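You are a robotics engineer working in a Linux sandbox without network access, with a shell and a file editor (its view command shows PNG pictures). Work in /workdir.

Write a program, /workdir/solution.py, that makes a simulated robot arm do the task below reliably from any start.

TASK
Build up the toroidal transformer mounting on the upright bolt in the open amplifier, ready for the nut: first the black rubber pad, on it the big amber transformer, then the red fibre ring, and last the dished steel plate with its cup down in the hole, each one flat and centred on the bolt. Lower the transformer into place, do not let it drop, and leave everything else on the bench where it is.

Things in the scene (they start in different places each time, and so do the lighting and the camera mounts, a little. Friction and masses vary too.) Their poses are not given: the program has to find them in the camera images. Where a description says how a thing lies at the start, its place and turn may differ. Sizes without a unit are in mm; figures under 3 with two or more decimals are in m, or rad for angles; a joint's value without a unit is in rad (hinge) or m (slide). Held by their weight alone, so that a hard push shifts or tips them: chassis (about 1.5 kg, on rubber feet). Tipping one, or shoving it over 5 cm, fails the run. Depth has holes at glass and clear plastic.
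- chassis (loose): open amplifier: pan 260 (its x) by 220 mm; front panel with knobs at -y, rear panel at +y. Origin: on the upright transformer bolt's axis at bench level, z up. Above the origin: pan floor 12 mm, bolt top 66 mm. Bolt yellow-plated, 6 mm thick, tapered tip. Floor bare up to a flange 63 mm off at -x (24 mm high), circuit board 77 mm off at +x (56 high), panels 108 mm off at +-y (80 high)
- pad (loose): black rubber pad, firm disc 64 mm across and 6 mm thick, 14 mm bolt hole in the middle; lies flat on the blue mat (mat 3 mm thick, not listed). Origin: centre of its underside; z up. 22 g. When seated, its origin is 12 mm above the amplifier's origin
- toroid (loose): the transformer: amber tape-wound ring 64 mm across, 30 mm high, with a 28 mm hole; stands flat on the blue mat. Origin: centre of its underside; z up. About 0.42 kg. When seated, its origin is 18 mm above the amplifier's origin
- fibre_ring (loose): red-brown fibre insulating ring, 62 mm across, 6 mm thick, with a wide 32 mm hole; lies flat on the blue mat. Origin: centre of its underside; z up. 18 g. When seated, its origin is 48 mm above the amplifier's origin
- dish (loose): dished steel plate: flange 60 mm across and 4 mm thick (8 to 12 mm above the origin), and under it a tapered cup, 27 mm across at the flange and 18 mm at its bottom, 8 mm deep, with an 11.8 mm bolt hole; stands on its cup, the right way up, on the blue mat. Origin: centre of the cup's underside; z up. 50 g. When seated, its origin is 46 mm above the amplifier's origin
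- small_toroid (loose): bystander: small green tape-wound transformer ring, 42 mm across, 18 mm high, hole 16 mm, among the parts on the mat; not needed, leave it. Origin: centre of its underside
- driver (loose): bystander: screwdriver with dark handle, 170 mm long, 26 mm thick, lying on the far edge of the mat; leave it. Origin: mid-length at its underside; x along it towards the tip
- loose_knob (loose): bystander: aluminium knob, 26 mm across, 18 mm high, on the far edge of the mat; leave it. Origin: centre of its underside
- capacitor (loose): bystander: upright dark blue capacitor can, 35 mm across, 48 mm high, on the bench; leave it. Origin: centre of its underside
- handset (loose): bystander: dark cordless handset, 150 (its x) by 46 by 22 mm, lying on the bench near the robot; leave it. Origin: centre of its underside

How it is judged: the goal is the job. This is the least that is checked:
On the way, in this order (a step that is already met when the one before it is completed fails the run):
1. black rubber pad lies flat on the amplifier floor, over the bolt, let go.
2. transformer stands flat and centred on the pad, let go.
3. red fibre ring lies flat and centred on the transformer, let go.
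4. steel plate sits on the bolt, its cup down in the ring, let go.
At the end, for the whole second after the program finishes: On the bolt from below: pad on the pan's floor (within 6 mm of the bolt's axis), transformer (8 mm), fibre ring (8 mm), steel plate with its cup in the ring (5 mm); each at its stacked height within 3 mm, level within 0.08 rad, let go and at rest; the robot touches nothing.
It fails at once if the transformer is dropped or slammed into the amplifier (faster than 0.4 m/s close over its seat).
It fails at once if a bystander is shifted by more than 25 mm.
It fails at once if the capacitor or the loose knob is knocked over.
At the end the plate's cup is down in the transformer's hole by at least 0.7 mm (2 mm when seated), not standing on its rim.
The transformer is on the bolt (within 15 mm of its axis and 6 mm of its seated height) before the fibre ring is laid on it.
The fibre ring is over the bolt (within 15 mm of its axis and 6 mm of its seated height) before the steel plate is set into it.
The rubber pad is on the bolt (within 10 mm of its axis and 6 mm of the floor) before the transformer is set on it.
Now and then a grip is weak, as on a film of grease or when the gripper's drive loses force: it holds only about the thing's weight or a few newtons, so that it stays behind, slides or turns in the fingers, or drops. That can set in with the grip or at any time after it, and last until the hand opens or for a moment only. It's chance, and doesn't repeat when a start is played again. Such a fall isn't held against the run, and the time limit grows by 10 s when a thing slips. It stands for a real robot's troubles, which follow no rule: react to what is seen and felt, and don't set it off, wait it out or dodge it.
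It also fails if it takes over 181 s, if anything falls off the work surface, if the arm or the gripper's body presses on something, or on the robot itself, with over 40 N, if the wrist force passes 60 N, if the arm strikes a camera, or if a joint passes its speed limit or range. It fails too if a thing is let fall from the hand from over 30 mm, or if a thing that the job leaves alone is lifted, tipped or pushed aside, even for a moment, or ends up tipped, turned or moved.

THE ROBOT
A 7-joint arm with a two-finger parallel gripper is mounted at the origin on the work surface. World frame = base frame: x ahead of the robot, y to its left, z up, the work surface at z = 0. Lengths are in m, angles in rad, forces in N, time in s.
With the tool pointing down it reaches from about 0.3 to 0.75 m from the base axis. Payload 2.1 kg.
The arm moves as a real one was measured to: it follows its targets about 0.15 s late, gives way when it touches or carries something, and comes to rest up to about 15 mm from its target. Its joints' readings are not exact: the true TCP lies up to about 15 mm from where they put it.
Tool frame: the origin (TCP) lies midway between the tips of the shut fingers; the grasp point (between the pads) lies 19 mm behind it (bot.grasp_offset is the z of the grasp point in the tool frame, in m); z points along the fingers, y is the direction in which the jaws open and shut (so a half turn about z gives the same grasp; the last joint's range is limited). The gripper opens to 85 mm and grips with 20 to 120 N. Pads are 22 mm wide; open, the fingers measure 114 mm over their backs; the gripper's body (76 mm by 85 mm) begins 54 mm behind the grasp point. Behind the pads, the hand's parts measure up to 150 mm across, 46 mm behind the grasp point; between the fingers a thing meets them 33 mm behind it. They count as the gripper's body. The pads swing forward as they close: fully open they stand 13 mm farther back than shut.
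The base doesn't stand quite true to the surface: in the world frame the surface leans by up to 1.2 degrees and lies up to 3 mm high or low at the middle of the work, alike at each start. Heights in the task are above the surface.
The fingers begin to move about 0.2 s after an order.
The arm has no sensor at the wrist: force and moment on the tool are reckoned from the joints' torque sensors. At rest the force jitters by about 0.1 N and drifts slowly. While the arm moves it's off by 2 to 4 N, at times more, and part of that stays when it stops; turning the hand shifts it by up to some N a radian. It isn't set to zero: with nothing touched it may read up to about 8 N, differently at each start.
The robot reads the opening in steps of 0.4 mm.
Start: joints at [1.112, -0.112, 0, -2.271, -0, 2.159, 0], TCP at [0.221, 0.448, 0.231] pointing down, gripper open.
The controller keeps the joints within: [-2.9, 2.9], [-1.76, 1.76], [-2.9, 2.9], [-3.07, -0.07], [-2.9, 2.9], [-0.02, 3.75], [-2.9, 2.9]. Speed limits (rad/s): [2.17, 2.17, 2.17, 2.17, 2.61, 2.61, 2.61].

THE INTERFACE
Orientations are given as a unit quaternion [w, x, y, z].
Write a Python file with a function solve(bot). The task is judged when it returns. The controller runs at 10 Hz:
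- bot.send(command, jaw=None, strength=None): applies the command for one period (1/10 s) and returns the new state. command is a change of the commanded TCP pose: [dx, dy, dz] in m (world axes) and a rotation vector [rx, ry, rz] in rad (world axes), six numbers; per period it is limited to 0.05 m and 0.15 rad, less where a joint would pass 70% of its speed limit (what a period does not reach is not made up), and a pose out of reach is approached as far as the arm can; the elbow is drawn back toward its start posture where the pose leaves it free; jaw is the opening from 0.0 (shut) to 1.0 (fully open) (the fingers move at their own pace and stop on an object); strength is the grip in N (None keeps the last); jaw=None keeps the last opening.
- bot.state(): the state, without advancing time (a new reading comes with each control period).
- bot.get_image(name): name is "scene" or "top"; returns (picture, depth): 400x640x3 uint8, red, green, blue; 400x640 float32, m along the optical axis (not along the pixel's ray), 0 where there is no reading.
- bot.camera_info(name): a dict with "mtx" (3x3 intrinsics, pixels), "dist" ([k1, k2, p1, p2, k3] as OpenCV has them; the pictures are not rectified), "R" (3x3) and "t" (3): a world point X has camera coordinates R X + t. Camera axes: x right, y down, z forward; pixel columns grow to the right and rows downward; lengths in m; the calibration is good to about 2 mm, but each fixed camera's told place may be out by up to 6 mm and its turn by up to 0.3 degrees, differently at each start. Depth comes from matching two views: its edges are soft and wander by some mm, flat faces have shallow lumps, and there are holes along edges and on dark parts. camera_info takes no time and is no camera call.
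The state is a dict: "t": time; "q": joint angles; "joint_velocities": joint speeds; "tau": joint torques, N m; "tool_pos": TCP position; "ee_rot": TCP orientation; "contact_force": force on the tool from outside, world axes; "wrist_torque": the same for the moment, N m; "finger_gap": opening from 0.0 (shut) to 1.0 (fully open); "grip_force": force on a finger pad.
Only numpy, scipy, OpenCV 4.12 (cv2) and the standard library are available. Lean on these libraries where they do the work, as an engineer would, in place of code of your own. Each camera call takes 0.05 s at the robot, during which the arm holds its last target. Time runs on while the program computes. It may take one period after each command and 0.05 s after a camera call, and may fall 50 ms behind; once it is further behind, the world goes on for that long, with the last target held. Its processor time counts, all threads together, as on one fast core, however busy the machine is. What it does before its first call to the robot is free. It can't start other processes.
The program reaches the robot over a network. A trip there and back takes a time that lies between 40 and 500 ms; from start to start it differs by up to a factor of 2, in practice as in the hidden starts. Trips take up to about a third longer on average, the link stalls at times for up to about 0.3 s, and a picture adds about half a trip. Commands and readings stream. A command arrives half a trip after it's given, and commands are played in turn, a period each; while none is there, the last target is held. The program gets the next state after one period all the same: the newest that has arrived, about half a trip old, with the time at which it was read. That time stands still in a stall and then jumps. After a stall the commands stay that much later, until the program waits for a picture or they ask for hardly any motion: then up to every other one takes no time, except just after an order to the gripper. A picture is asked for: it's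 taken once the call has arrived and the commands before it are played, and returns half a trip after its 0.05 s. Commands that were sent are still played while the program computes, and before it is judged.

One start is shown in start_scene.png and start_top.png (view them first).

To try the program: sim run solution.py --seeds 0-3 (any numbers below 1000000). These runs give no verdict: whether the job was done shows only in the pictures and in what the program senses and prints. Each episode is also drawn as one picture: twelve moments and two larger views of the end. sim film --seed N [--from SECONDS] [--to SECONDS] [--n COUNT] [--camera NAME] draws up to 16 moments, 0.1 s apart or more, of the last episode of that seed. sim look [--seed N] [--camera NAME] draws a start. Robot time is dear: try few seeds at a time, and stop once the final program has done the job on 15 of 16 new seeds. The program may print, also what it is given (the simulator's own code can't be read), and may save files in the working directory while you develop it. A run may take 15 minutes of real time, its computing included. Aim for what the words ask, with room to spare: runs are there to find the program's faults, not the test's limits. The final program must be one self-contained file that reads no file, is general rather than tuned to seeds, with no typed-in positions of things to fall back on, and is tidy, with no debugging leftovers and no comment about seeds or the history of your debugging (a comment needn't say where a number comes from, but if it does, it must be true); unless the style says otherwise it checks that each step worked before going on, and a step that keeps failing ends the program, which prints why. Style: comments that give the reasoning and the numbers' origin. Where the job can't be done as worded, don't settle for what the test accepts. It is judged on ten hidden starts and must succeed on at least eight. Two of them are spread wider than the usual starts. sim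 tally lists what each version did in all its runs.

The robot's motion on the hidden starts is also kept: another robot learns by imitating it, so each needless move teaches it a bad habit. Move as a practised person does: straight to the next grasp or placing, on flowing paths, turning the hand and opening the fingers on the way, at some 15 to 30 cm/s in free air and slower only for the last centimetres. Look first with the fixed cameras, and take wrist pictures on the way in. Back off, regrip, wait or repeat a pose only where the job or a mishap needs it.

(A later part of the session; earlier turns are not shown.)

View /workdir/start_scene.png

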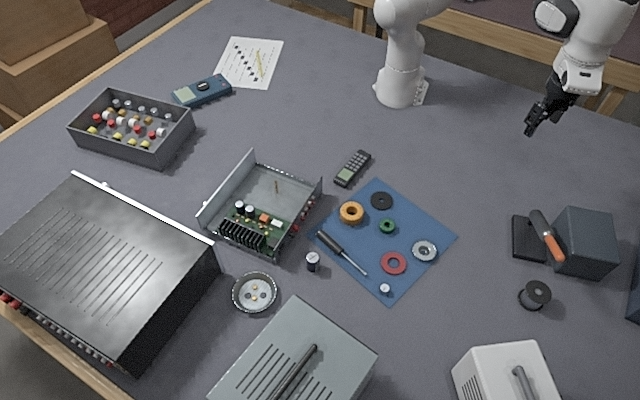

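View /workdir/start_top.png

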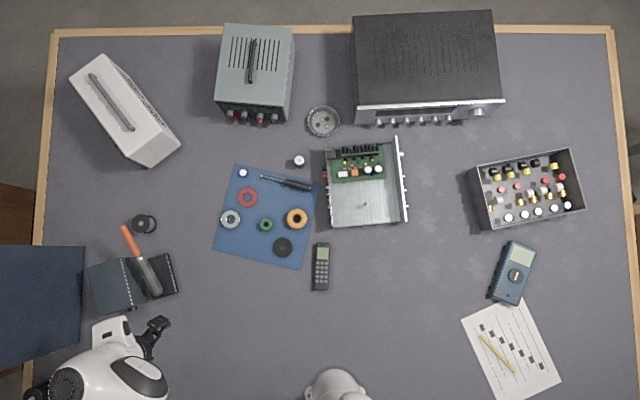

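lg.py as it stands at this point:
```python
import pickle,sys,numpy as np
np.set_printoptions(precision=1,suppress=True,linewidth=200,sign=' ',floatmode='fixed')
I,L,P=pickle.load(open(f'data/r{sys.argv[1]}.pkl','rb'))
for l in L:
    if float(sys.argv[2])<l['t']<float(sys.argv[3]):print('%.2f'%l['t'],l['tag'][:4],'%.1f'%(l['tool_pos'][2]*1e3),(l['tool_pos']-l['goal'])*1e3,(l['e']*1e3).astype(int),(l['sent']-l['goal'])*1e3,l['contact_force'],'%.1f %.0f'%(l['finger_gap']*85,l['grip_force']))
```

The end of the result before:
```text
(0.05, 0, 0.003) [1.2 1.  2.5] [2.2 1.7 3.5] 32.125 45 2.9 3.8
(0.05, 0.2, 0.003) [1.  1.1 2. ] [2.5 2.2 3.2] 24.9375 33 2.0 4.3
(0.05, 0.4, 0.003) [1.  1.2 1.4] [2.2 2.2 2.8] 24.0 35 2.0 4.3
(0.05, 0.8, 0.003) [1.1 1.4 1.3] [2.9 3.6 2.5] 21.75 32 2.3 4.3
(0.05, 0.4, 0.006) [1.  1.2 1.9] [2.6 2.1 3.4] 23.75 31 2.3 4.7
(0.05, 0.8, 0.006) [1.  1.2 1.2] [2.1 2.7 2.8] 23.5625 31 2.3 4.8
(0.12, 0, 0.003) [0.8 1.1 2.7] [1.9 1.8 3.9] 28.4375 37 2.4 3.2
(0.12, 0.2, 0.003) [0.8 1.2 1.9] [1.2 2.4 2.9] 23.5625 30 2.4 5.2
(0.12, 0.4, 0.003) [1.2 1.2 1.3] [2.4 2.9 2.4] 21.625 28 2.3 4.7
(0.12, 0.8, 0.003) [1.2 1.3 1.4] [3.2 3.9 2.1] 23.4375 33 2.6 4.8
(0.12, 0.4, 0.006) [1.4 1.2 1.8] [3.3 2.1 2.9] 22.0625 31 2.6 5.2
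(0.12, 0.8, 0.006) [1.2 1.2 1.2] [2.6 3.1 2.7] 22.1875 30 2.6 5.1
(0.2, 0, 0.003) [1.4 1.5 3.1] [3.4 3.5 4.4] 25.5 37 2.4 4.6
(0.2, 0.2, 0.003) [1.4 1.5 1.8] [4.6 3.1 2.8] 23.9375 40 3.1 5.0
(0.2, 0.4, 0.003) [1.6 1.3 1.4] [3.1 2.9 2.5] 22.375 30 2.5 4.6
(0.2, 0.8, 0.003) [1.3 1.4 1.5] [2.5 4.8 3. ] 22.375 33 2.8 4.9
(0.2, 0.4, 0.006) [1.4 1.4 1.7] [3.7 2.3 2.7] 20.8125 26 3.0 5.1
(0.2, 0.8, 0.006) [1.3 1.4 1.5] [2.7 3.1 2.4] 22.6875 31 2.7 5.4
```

```bash
cd /workdir; sed -i 's/^KI,KE,DELTA=.*/KI,KE,DELTA=.08,.45,.004/' p2.py; cat p1.py p2.py dbg.py > dev.py; sim run dev.py --seeds 0-1; python3 lg.py 278326 3 17
```

```text
seed 0: ran (53.64 s, 0.38 s of it while the program computed)
  peaks (forces smoothed over 0.04 s; joint_speed as a share of its limit): {'wrist_N': 14.28, 'joint_speed': 0.52}
  printed:
    match [ 0.8  0.8  0.6 -0.6  0.8 -0.2]
    bolt [ 442.7 -218.    39. ] 2.9 -0.8
    hand [-5.5 -0.   6.1 -1.1] 1232 89 0.7
    touch rubber pad 6.0 [-0.5 -0.6]
    grip 60.6 32.5 tips 2.5 [0.1 1.3]
    hand [ 1.1  1.4  2.6 -2.6] 1321 151 0.8
    held rubber pad [-0.1  3.6  0.5] 0.0 move [-4.8 -5.3]
    down True [ 1.1 -1.1  0.8] 11.5
    hand [ 0.1  2.8 10.9 -5.2] 1321 66 0.8
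    seated scene rubber pad [-1.4 -1. ] -0.1 0.0 94.0
    seated top rubber pad [-0.6 -0.8] -0.5 0.0 100.0
    grip 63.1 66.3 tips 2.1 [ 1.5 -1.9]
    hand [-0.8 -0.5 -0.3  2.4] 1349 148 0.8
    held transformer [-1.8  4.6 -4.2] 0.0 move [-2.5 -5. ]
    down True [ 1.8 -0.9 -3.3] 24.3
    hand [ 1.  -0.3  6.4 -3.4] 1338 119 0.8
    seated scene transformer [ 2.4 -0.6] -1.1 0.0 100.0
    seated top transformer [ 4. -1.] -1.8 0.0 100.0
    touch fibre ring 0.9 [-0.6 -0.9]
    grip 58.9 33.0 tips 1.3 [ 0.9 -4.4]
    hand [ 0.6 -0.9 -0.2 -3.6] 1341 150 0.8
    held fibre ring [-1.8  3.4 -2.5] 0.0 move [-4.3 -5.9]
    down True [-0.1  0.   1.1] 37.1
    hand [-0.2 -0.2  6.3 -7.5] 1508 181 0.8
    seated scene fibre ring [-1.4  2.2] -1.2 0.0 100.0
    seated top fibre ring [-2.   6.4] -2.1 0.0 100.0
    grip 56.8 31.9 tips 3.1 [0.5 0.5]
    hand [ 1.3 -1.   2.5 -0.2] 1360 161 0.8
    held steel plate [ 0.3  6.4 -3.7] 0.0 move [ -6.8 -10.8]
    down True [1.8 0.8 6.1] 48.7
    seated scene steel plate [ 2.4 -1.2] -1.2 0.0 100.0
    seated top steel plate [ 0.8 -1.6] -1.8 0.0 100.0
    data/r278326.pkl 52.2083
seed 1: ran (56.26 s, 0.26 s of it while the program computed)
  peaks (forces smoothed over 0.04 s; joint_speed as a share of its limit): {'wrist_N': 16.26, 'joint_speed': 0.47}
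  printed:
    match [ 1.2 -0.2  1.2 -0.2  0.   0.4]
    bolt [570.1 328.   39. ] 2.8 -0.1
    hand [  4.1   3.4  -9.4 -19.1] 1480 201 0.8
    touch rubber pad 8.4 [-0.7  0.5]
    grip 61.0 32.5 tips 2.0 [-1.3 -0.8]
    hand [-7.  -2.7 14.4 -0.6] 1641 139 0.8
    held rubber pad [ 0.6  3.1 -0.2] 0.0 move [ 2.8 -2.2]
    down True [ 0.6  1.1 -1.6] 13.8
    hand [-1.5 -1.8  0.2 -3.9] 1298 179 0.8
    seated scene rubber pad [3.  0.4] 0.4 0.0 100.0
    seated top rubber pad [ 3.4 -0.4] 0.1 0.0 100.0
    grip 62.0 66.5 tips 2.8 [ 1.2 -0.9]
    hand [ 0.   0.3 15.6 -2.7] 1734 141 0.8
    held transformer [ 4.2  2.9 -3.5] 0.0 move [-12.8  -5.5]
    down True [ 1.  -0.8  1.4] 28.1
    hand [-1.2 -1.   5.6 -1.9] 1407 175 0.8
    seated scene transformer [-5.6 -1.4] -1.2 0.0 100.0
    seated top transformer [-4.6 -2. ] -0.6 0.0 100.0
    touch fibre ring -0.7 [ 2.  -1.2]
    grip 59.6 32.3 tips 2.1 [ 0.6 -0.7]
    hand [ 0.4 -0.8 15.1  1.3] 1663 130 0.8
    held fibre ring [-3.7  3.3 -2. ] 0.0 move [-1.7 -4.9]
    down True [-0.1  0.3 -0.9] 39.7
    hand [-3.9 -2.9 16.1  4. ] 1302 165 0.8
    seated scene fibre ring [-0.6 -1.2] -0.8 0.0 100.0
    seated top fibre ring [ 2.8 -2.6] 0.1 0.0 100.0
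    grip 56.8 31.9 tips 4.7 [1.9 0.4]
    hand [ 0.1  0.5 16.2 -0.4] 1739 145 0.8
    held steel plate [-6.6  2.5 -3.6] 0.0 move [-1.1 -4. ]
    down True [ 2.2 -0.1  4.5] 50.8
    seated scene steel plate [-1.2 -1.2] -0.7 0.0 100.0
    seated top steel plate [ 1.8 -1. ] 0.4 0.0 100.0
    data/r167488.pkl 54.8667
seed 0 drawn, picture: /workdir/pics/film_11_0.png
seed 1 drawn, picture: /workdir/pics/film_11_1.png
2 run
3.10 trav 96.8 [-13.4   9.4  42.9] [ 0 -8 21] [ 9.6  0.9 -0.7] [ 3.7  0.2 -2.4] 79.9 0
3.19 trav 81.1 [-4.7 -1.0 36.0] [-3 -4  9] [ 9.4  1.7 -0.9] [ 3.3 -0.9 -2.2] 79.9 0
3.28 trav 66.6 [-0.1 -4.4 27.6] [-7 -1  4] [ 9.4  1.6 -1.1] [ 2.9  0.3 -1.7] 79.9 0
3.40 trav 51.5 [ 1.3 -2.6 15.3] [-9  0  3] [ 9.4  1.7 -1.2] [ 1.7  0.7 -2.2] 79.9 0
3.50 trav 42.1 [ 1.1 -0.2  6.1] [-9  1  5] [ 7.2  1.9 -0.5] [ 1.1  2.1 -2.0] 79.9 0
3.60 look 36.1 [ 1.2  0.4  0.1] [-9  0  6] [ 4.5  1.9  0.7] [ 1.3  1.6 -2.8] 79.9 0
3.96 desc 32.1 [ 0.4  0.5 -1.4] [ 0  0  1] [ 6.8  1.8 -1.3] [ 1.6  0.9 -2.4] 79.9 0
4.05 desc 32.0 [-2.2  0.7  3.5] [ 1  0  1] [ 8.7  2.0 -1.1] [ 1.6  1.1 -2.5] 79.9 0
4.17 desc 32.0 [-3.6  1.1  7.6] [ 2  0  1] [ 8.7  2.0 -1.1] [ 1.6  1.2 -2.5] 79.9 0
4.28 desc 31.3 [-3.0  1.9 10.0] [ 5 -1  1] [ 8.7  1.9 -1.1] [ 1.8  1.1 -2.2] 79.9 0
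4.38 desc 28.6 [-1.3  2.0  9.6] [ 7 -2  0] [ 8.7  1.5 -1.0] [ 1.5  0.9 -2.8] 79.9 0
4.47 desc 24.2 [ 0.2  1.7  7.0] [ 7 -2 -1] [ 8.7  0.5 -0.9] [ 2.4  0.9 -2.6] 79.9 0
4.57 desc 20.2 [ 0.9  1.6  7.2] [ 7 -1 -1] [ 8.7  0.3 -0.9] [ 2.4  0.6 -2.3] 79.9 0
4.67 desc 16.9 [ 1.3  1.7  9.5] [ 8 -1 -1] [ 8.6  0.5 -1.0] [ 1.6  1.0 -2.4] 79.9 0
4.77 desc 15.3 [  1.5   1.5  11.5] [ 7 -1  0] [ 8.1 -0.1 -1.0] [ 1.9  0.7 -2.0] 79.9 0
4.88 desc 12.5 [  1.2   1.5  11.1] [ 6  0  2] [ 7.2 -0.9 -0.9] [ 1.9  0.7 -1.9] 79.9 0
4.97 desc 8.3 [ 0.7  1.4  8.7] [ 5  0  4] [ 6.4 -1.3 -0.9] [ 1.7  1.1 -2.5] 79.9 0
5.07 desc 3.3 [ 0.1  0.5  5.5] [ 2  0  8] [ 6.1 -1.6 -0.8] [ 2.3  0.7 -2.4] 79.9 0
5.17 desc -0.6 [-0.4 -0.5  3.4] [-3  0  9] [ 6.4 -1.4 -0.9] [ 1.4  0.2 -1.9] 79.9 0
5.27 desc -2.3 [-0.5 -0.7  3.5] [-7  0  6] [ 7.1  0.3 -1.0] [ 1.8  0.1 -1.6] 79.9 0
5.38 desc -3.0 [-0.5 -0.6  4.6] [-11   0   3] [ 7.9  1.7 -1.3] [ 0.7  0.2  0.8] 79.9 1
5.47 pick -3.1 [-0.4 -0.5 -1.1] [-11  -1   0] [-3.9  0.4  7.1] [-0.7 -0.5  4.4] 79.9 3
5.57 pick -3.1 [-0.2 -0.4 -2.1] [-7 -1 -3] [-4.1  0.1  7.2] [-4.9 -1.0 11.3] 79.9 7
5.67 pick -2.6 [ 0.1 -0.1 -5.3] [-1  0 -7] [-5.1 -1.2  7.3] [ 0.1 -0.9  1.1] 79.9 2
5.75 pick -2.0 [ 0.3 -0.2 -4.7] [ 0  0 -6] [-5.1 -1.2  7.3] [ 2.3 -7.4  9.6] 77.8 7
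5.84 pick 1.8 [ 2.7 -2.2 -0.9] [-1 -4 -5] [-5.1 -1.3  7.3] [ 3.5 -0.8 -0.4] 65.2 1
5.97 pick 4.9 [ 1.4 -0.9  2.2] [-3  0 -2] [-5.1 -1.3  7.3] [ 2.7  0.2 -2.8] 60.6 33
6.07 pick 4.7 [ 0.1  1.3  2.0] [-4  4  0] [-5.2 -1.4  7.3] [ 2.6  1.4 -3.4] 60.6 33
6.17 trav 4.5 [-0.2  1.6 -1.2] [-4  4  0] [-7.0 -2.1  7.5] [ 2.7  1.4 -3.6] 60.6 33
6.26 trav 4.4 [-0.2  1.0 -9.7] [-5  5  0] [-6.8 -3.4  7.6] [ 2.8  1.1 -3.8] 60.6 33
6.38 trav 4.3 [ -0.2   0.2 -22.1] [-5  5  0] [-6.8 -3.5  7.6] [ 3.0  1.6 -3.8] 60.6 33
6.47 trav 5.3 [  0.2  -0.2 -36.2] [-4  5  2] [-6.9 -2.8  7.6] [ 2.5  1.7 -4.2] 60.6 33
6.58 trav 11.4 [  2.2   1.5 -46.4] [-5  3  6] [-6.9 -3.1  7.6] [ 2.3  1.5 -4.6] 60.6 33
6.65 trav 19.9 [  6.2  10.4 -54.4] [-4  2  9] [-6.6 -5.1  7.6] [ 2.5  1.2 -4.3] 60.6 33
6.77 trav 38.6 [ 13.1  28.2 -51.1] [-3  1 10] [-6.8 -5.1  7.5] [ 1.7  1.4 -4.5] 60.6 33
6.87 trav 57.0 [ 21.1  50.3 -45.5] [-1  1 11] [-7.1 -5.1  7.4] [ 1.7  3.9 -3.7] 60.6 33
6.97 trav 74.5 [ 28.2  67.4 -36.9] [ 0  2  2] [-5.8 -4.9  6.8] [ 2.3  2.6 -2.7] 60.6 33
7.05 trav 87.4 [ 33.2  79.3 -28.0] [ 0  4 -2] [ 0.5 -4.0  4.7] [ 2.5  2.5 -2.8] 60.6 33
7.17 trav 103.5 [ 32.9  74.0 -12.1] [-1  5 -8] [ 0.4 -3.3  4.5] [ 3.3  2.6 -2.1] 60.6 33
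7.25 trav 110.6 [35.3 78.8 -4.9] [  0   1 -11] [ 0.5 -2.6  4.3] [ 3.6  0.9 -3.6] 60.6 33
7.37 trav 116.2 [ 31.0  72.7   0.7] [  2   0 -13] [ 0.6 -2.2  4.2] [ 2.7  1.2 -1.8] 60.6 33
7.46 trav 116.6 [ 29.0  75.2   1.1] [  4   2 -12] [ 0.5 -3.0  4.1] [ 3.1  0.8 -3.1] 60.6 33
7.57 trav 115.4 [27.0 74.0 -0.2] [  5   2 -11] [ 0.3 -4.4  4.0] [ 3.0  2.3 -2.5] 60.6 33
7.67 trav 114.4 [25.4 70.6 -1.2] [ 5  1 -9] [ 0.2 -4.4  4.0] [ 2.7  2.4 -3.1] 60.6 33
7.75 trav 114.2 [25.2 69.8 -1.4] [ 5  0 -8] [ 0.1 -4.4  4.1] [ 3.4  1.9 -3.2] 60.6 33
7.88 trav 114.5 [17.8 47.7 -1.0] [ 3 -3 -7] [-0.5 -4.2  4.4] [ 3.2  1.3 -2.1] 60.6 33
7.97 trav 114.9 [ 10.3  27.5   0.0] [ 1 -4 -6] [-0.6 -4.3  4.1] [ 2.4 -0.1 -2.5] 60.6 33
8.06 trav 115.0 [  3.7  11.9   6.4] [ 0 -5 -5] [ 3.0 -4.7 -1.4] [ 3.2  0.5 -2.5] 60.6 33
8.17 trav 115.1 [-2.0 -0.2 16.3] [ 0 -5 -2] [ 3.8 -3.0 -1.5] [ 2.3  0.4 -2.6] 60.6 33
8.28 trav 114.8 [-3.7 -3.6 25.7] [ 0 -5  0] [ 4.1 -2.6 -1.5] [ 1.8  0.6 -1.3] 60.6 33
8.37 trav 111.3 [-2.9 -2.8 27.7] [-1 -4  3] [ 5.5 -1.6 -1.4] [ 2.4 -0.1 -0.6] 60.6 33
8.45 trav 103.5 [-2.1 -0.8 20.3] [-2 -3  5] [ 5.7  0.3  0.2] [ 2.2  1.2 -0.8] 60.6 33
8.57 look 88.7 [-1.7  0.5  5.5] [-3  0  6] [ 4.5  1.8  1.5] [ 2.5  1.1 -2.6] 60.6 33
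8.65 look 81.6 [-1.5  0.7 -1.6] [-4  2  6] [ 3.4  2.4  1.8] [ 2.3  0.5 -2.9] 60.6 33
8.77 look 77.9 [-0.8  1.6 -5.4] [-3  6  9] [ 3.1  2.1  1.9] [ 2.1  0.9 -3.4] 60.6 33
9.14 desc 81.2 [ 3.5  1.3  0.5] [-1  2  7] [ 4.8 -1.0  0.2] [ 1.5  0.7 -2.8] 60.6 33
9.24 desc 81.2 [ 3.8  3.7  3.0] [-1  2  7] [ 5.0 -2.4 -1.0] [ 1.6  0.7 -2.6] 60.6 33
9.34 desc 81.2 [ 4.1  5.0  4.8] [-1  2  7] [ 3.9 -2.3 -1.2] [ 2.0  1.1 -2.5] 60.6 33
9.45 desc 80.7 [ 3.2  3.6  5.7] [ 0  3  3] [ 3.6 -2.3 -1.2] [ 1.9  1.1 -2.3] 60.6 33
9.54 desc 78.6 [ 1.5  0.8  4.7] [ 0  2  2] [ 3.3 -2.3 -0.9] [ 2.6  0.4 -2.6] 60.6 33
9.63 desc 75.6 [-0.6 -1.7  2.5] [-1  1  1] [ 3.3 -2.4 -1.2] [ 1.8  0.3 -2.6] 60.6 33
9.75 desc 72.9 [-1.3 -2.3  0.4] [-1  1  1] [ 3.5 -1.9 -1.2] [ 2.0 -0.6 -2.5] 60.6 33
9.84 desc 71.9 [-0.9 -1.7 -0.2] [-1  0  2] [ 3.9 -1.0 -1.2] [ 2.4 -0.4 -1.9] 60.6 33
9.95 desc 71.4 [-0.4 -1.1 -0.3] [ 0  0  3] [ 4.2 -0.3 -1.2] [ 2.2 -0.7 -1.4] 60.6 33
10.04 desc 71.0 [-0.2 -0.7 -0.5] [ 0  0  3] [ 4.4  0.4 -1.1] [ 1.8 -0.8 -1.6] 60.6 33
10.15 desc 70.5 [ 0.1 -0.0  1.8] [ 0 -1  5] [ 4.7  0.8 -1.1] [ 2.3 -0.4 -1.3] 60.6 33
10.25 desc 70.2 [ 0.4  0.8  6.7] [ 1 -1  6] [ 4.7  0.8 -1.1] [ 2.3 -0.6 -1.6] 60.6 33
10.35 desc 69.8 [  0.7   1.5  14.0] [ 1 -2  7] [ 4.5  0.4 -1.1] [ 2.3 -0.8 -1.3] 60.6 33
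10.45 desc 68.1 [  0.7   1.9  20.3] [ 1 -2  8] [ 4.3 -0.0 -1.1] [ 2.5  0.1 -1.3] 60.6 33
10.53 desc 65.1 [  0.2   2.1  25.4] [ 1 -2  8] [ 4.1 -0.4 -1.1] [ 2.1  0.4 -1.2] 60.6 33
10.65 desc 56.7 [-0.9  2.0 24.9] [ 0 -1  7] [ 4.6 -1.0 -1.0] [ 2.9  0.3 -1.2] 60.6 33
10.73 desc 49.5 [-1.3  1.5 24.1] [-1  0  6] [ 6.0 -2.0 -0.8] [ 2.8  0.7 -1.0] 60.6 33
10.85 desc 39.4 [-1.4  1.0 18.0] [-2 -1  4] [ 7.9 -3.2 -0.6] [ 2.7  1.3 -0.8] 60.6 33
10.94 desc 31.9 [-1.4  0.9 13.2] [-3 -2  2] [ 8.2 -3.6 -0.6] [ 2.8  1.3 -2.4] 60.6 33
11.04 desc 25.2 [-1.3  0.6  8.3] [-4 -3  1] [ 8.2 -3.7 -0.7] [ 2.7  1.0 -2.8] 60.6 33
11.13 desc 20.8 [-0.8  0.0  5.7] [-4 -2  1] [ 7.9 -3.6 -0.6] [ 1.7  0.6 -3.1] 60.6 33
11.24 desc 17.6 [ 0.4 -0.9  4.3] [-3 -2  0] [ 8.3 -3.7 -0.8] [ 1.5  0.5 -3.6] 60.6 33
11.34 desc 15.7 [ 0.9 -1.3  4.2] [-2 -1  0] [ 8.2 -3.6 -0.8] [ 1.0  0.7 -3.5] 60.6 33
11.45 desc 14.1 [ 1.0 -1.1  4.4] [ 0 -1  0] [ 7.9 -3.4 -0.8] [ 1.3  0.7 -3.3] 60.6 33
11.54 desc 13.6 [ 1.1 -1.1  5.7] [ 0 -1  0] [ 7.3 -3.0 -0.8] [-1.4  2.2  3.2] 60.6 36
11.64 let_ 13.5 [ 1.1 -1.1 -0.0] [ 0 -2 -1] [-2.6  2.0  7.3] [-1.6  2.1  4.0] 60.6 36
11.72 let_ 13.5 [ 1.1 -1.1 -0.1] [ 1 -2 -1] [-2.6  2.0  7.3] [-1.6  2.0  4.9] 60.6 36
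11.85 let_ 13.6 [ 1.1 -1.1  0.0] [ 1 -3 -2] [-2.6  2.0  7.3] [-1.1  1.9  2.4] 60.6 36
11.93 let_ 14.0 [ 0.8 -0.9  0.4] [ 2 -1 -2] [-2.6  2.0  7.3] [ 2.2  0.9 -3.2] 60.6 33
12.03 let_ 14.0 [ 0.5 -0.2  0.5] [ 3  0 -1] [-2.6  2.0  7.3] [ 2.1  0.5 -3.4] 63.1 0
12.14 let_ 14.0 [ 0.6  0.2  0.5] [ 4  0 -1] [-2.6  2.0  7.3] [ 2.3  0.5 -3.5] 77.8 0
12.24 trav 14.0 [ 0.7  0.5 -2.9] [ 4  0  0] [-4.6  1.8  7.3] [ 2.3  0.6 -3.5] 79.9 0
12.35 trav 14.0 [  0.7   0.5 -12.0] [ 5  0 -1] [-6.0  2.2  7.3] [ 2.0  0.8 -3.3] 79.9 0
12.43 trav 14.0 [  0.6   0.5 -25.0] [ 5  0 -1] [-6.0  2.3  7.3] [ 2.1  0.8 -3.7] 79.9 0
12.55 trav 15.9 [  0.5   0.1 -38.8] [ 5  0  0] [-6.1  2.3  7.3] [ 2.5  1.0 -4.1] 79.9 0
12.62 trav 20.1 [ -1.4  -4.1 -51.2] [ 3  1  0] [-6.1  2.3  7.3] [ 2.3  1.3 -5.0] 79.9 0
12.73 trav 31.9 [ -6.0 -14.9 -55.3] [ 2  1  0] [-6.2  2.3  7.3] [ 2.3  1.2 -4.0] 79.9 0
12.84 trav 49.5 [-14.2 -32.5 -51.5] [ 2  0  0] [-5.3  4.1  7.1] [ 3.0  0.6 -3.4] 79.9 0
12.93 trav 66.5 [-25.4 -53.7 -44.5] [ 2 -1 -1] [-4.2  3.9  7.1] [ 2.1 -1.1 -2.6] 79.9 0
13.04 trav 86.1 [-34.4 -68.2 -29.6] [ 4 -4  0] [-2.3  2.8  7.3] [ 2.1 -1.8 -2.5] 79.9 0
13.14 trav 101.7 [-38.9 -72.9 -14.2] [ 8 -7  1] [-0.2  1.5  5.0] [ 1.5 -1.6 -2.3] 79.9 0
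13.23 trav 112.9 [-40.6 -73.1  -2.9] [  9 -10   5] [ 1.3  0.6  1.9] [ 1.8 -0.3 -1.8] 79.9 0
13.35 trav 121.4 [-38.0 -65.9   5.5] [ 10 -12   8] [ 1.2  0.7  2.0] [ 1.6  0.8 -1.2] 79.9 0
13.45 trav 123.4 [-39.3 -65.9   7.5] [  9 -12   9] [ 1.2  0.8  1.8] [ 0.7  1.6 -1.4] 79.9 0
13.53 trav 121.6 [-42.4 -71.3   5.8] [  9 -11   9] [ 1.2  0.8  1.6] [ 1.5  1.4 -2.2] 79.9 0
13.62 trav 118.9 [-43.6 -74.5   3.0] [ 9 -9  9] [ 1.1  0.8  1.4] [ 2.8 -1.4 -3.3] 79.9 0
13.74 trav 117.0 [-41.0 -70.3   1.2] [10 -7  9] [ 1.1  0.9  1.2] [ 3.3  0.1 -2.8] 79.9 0
13.84 trav 117.1 [-41.1 -69.8   1.2] [10 -7  9] [ 1.1  0.9  1.2] [ 1.9  0.4 -2.2] 79.9 0
13.92 trav 117.6 [-44.8 -75.8   1.7] [10 -7  8] [ 1.1  0.9  1.2] [ 1.3  0.1 -2.5] 79.9 0
14.05 trav 118.3 [-41.6 -67.7   2.4] [11 -8  8] [ 1.1  0.9  1.2] [ 2.1  1.2 -2.4] 79.9 0
14.13 trav 118.5 [-44.4 -72.1   2.6] [11 -8  7] [ 1.0  0.8  1.2] [ 1.7  0.6 -2.6] 79.9 0
14.23 trav 118.6 [-44.8 -71.7   2.7] [11 -8  7] [ 1.0  0.8  1.1] [ 0.8  0.5 -1.9] 79.9 0
14.35 trav 118.7 [-40.9 -63.1   2.9] [12 -8  7] [ 1.0  0.8  1.0] [ 2.6  0.7 -2.9] 79.9 0
14.45 trav 118.7 [-35.6 -51.9   7.0] [12 -8  7] [ 0.9  0.8  1.0] [ 2.1  0.1 -2.5] 79.9 0
14.55 trav 118.7 [-26.9 -34.1  17.1] [13 -8  7] [ 8.8  2.0 -1.3] [ 1.3  0.5 -2.7] 79.9 0
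14.63 trav 118.0 [-18.8 -17.6  30.2] [13 -6  7] [10.0  1.1 -1.8] [ 2.7  1.2 -2.7] 79.9 0
14.73 trav 114.2 [-10.0  -1.8  41.0] [14 -6  6] [ 8.9  0.9 -2.1] [ 2.0  2.2 -1.5] 79.9 0
14.85 trav 101.6 [-3.5  4.6 41.1] [ 8 -4  3] [ 8.9  1.1 -2.1] [ 2.9  1.6 -1.3] 79.9 0
14.93 trav 88.2 [-1.6  3.6 35.9] [ 4  0  0] [ 8.3  0.7 -2.2] [ 3.3  1.4 -2.0] 79.9 0
15.04 trav 69.8 [-0.8  1.3 19.1] [ 1  2 -2] [ 8.8  0.4 -2.2] [ 1.9  0.5 -2.2] 79.9 0
15.14 look 55.7 [-0.7  0.8  4.9] [ 0  3 -3] [ 8.5  0.1 -2.3] [ 1.1  0.5 -2.4] 79.9 0
15.22 look 47.6 [-0.7  1.2 -3.1] [ 0  2 -3] [ 7.7 -0.4 -2.2] [ 1.9  0.3 -2.3] 79.9 0
15.34 look 43.8 [ 0.2  1.4 -6.9] [-2  0 -2] [ 5.7 -1.5 -0.2] [ 2.2  0.3 -2.6] 79.9 0
15.70 look 45.5 [ 2.8  0.3 -5.2] [-6 -5 -2] [-0.6 -2.4  3.4] [ 2.3  0.4 -2.7] 79.9 0
16.07 desc 47.8 [ 3.8  1.2 -0.4] [-5 -8 -2] [ 0.8 -0.6  3.1] [ 2.3  0.9 -2.8] 79.9 0
16.18 desc 48.5 [ 4.1  2.5  4.2] [-5 -9 -2] [ 1.3  1.3  1.3] [ 2.2  0.9 -2.9] 79.9 0
16.28 desc 48.3 [ 3.9  2.5  6.9] [-5 -9 -1] [ 2.1  2.3 -0.5] [ 2.1  1.2 -2.8] 79.9 0
16.38 desc 47.1 [ 2.7  2.0  7.8] [-5 -5 -1] [ 2.7  2.6 -1.7] [ 2.0  1.1 -2.1] 79.9 0
16.48 desc 44.1 [-0.1  0.9  6.5] [-2  1 -2] [ 2.5  2.6 -1.8] [ 3.0  1.2 -2.5] 79.9 0
16.58 desc 40.5 [-1.1  0.8  7.0] [ 0  5 -1] [ 2.5  2.6 -1.8] [ 3.1  1.2 -2.5] 79.9 0
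16.67 desc 37.3 [-1.3  1.0 10.4] [ 1  6 -1] [ 2.9  1.6 -1.9] [ 2.5  1.7 -2.8] 79.9 0
16.77 desc 34.2 [-1.5  1.1 15.3] [ 3  6 -1] [ 3.5  0.1 -1.9] [ 2.4  1.5 -3.0] 79.9 0
16.89 desc 31.1 [-1.5  0.9 17.8] [ 5  7 -1] [ 4.1 -1.6 -2.0] [ 3.0  1.0 -1.9] 79.9 0
16.99 desc 25.8 [-1.5  0.1 16.1] [ 4  6 -2] [ 4.4 -2.2 -2.0] [ 3.1  0.2 -1.9] 79.9 0
```

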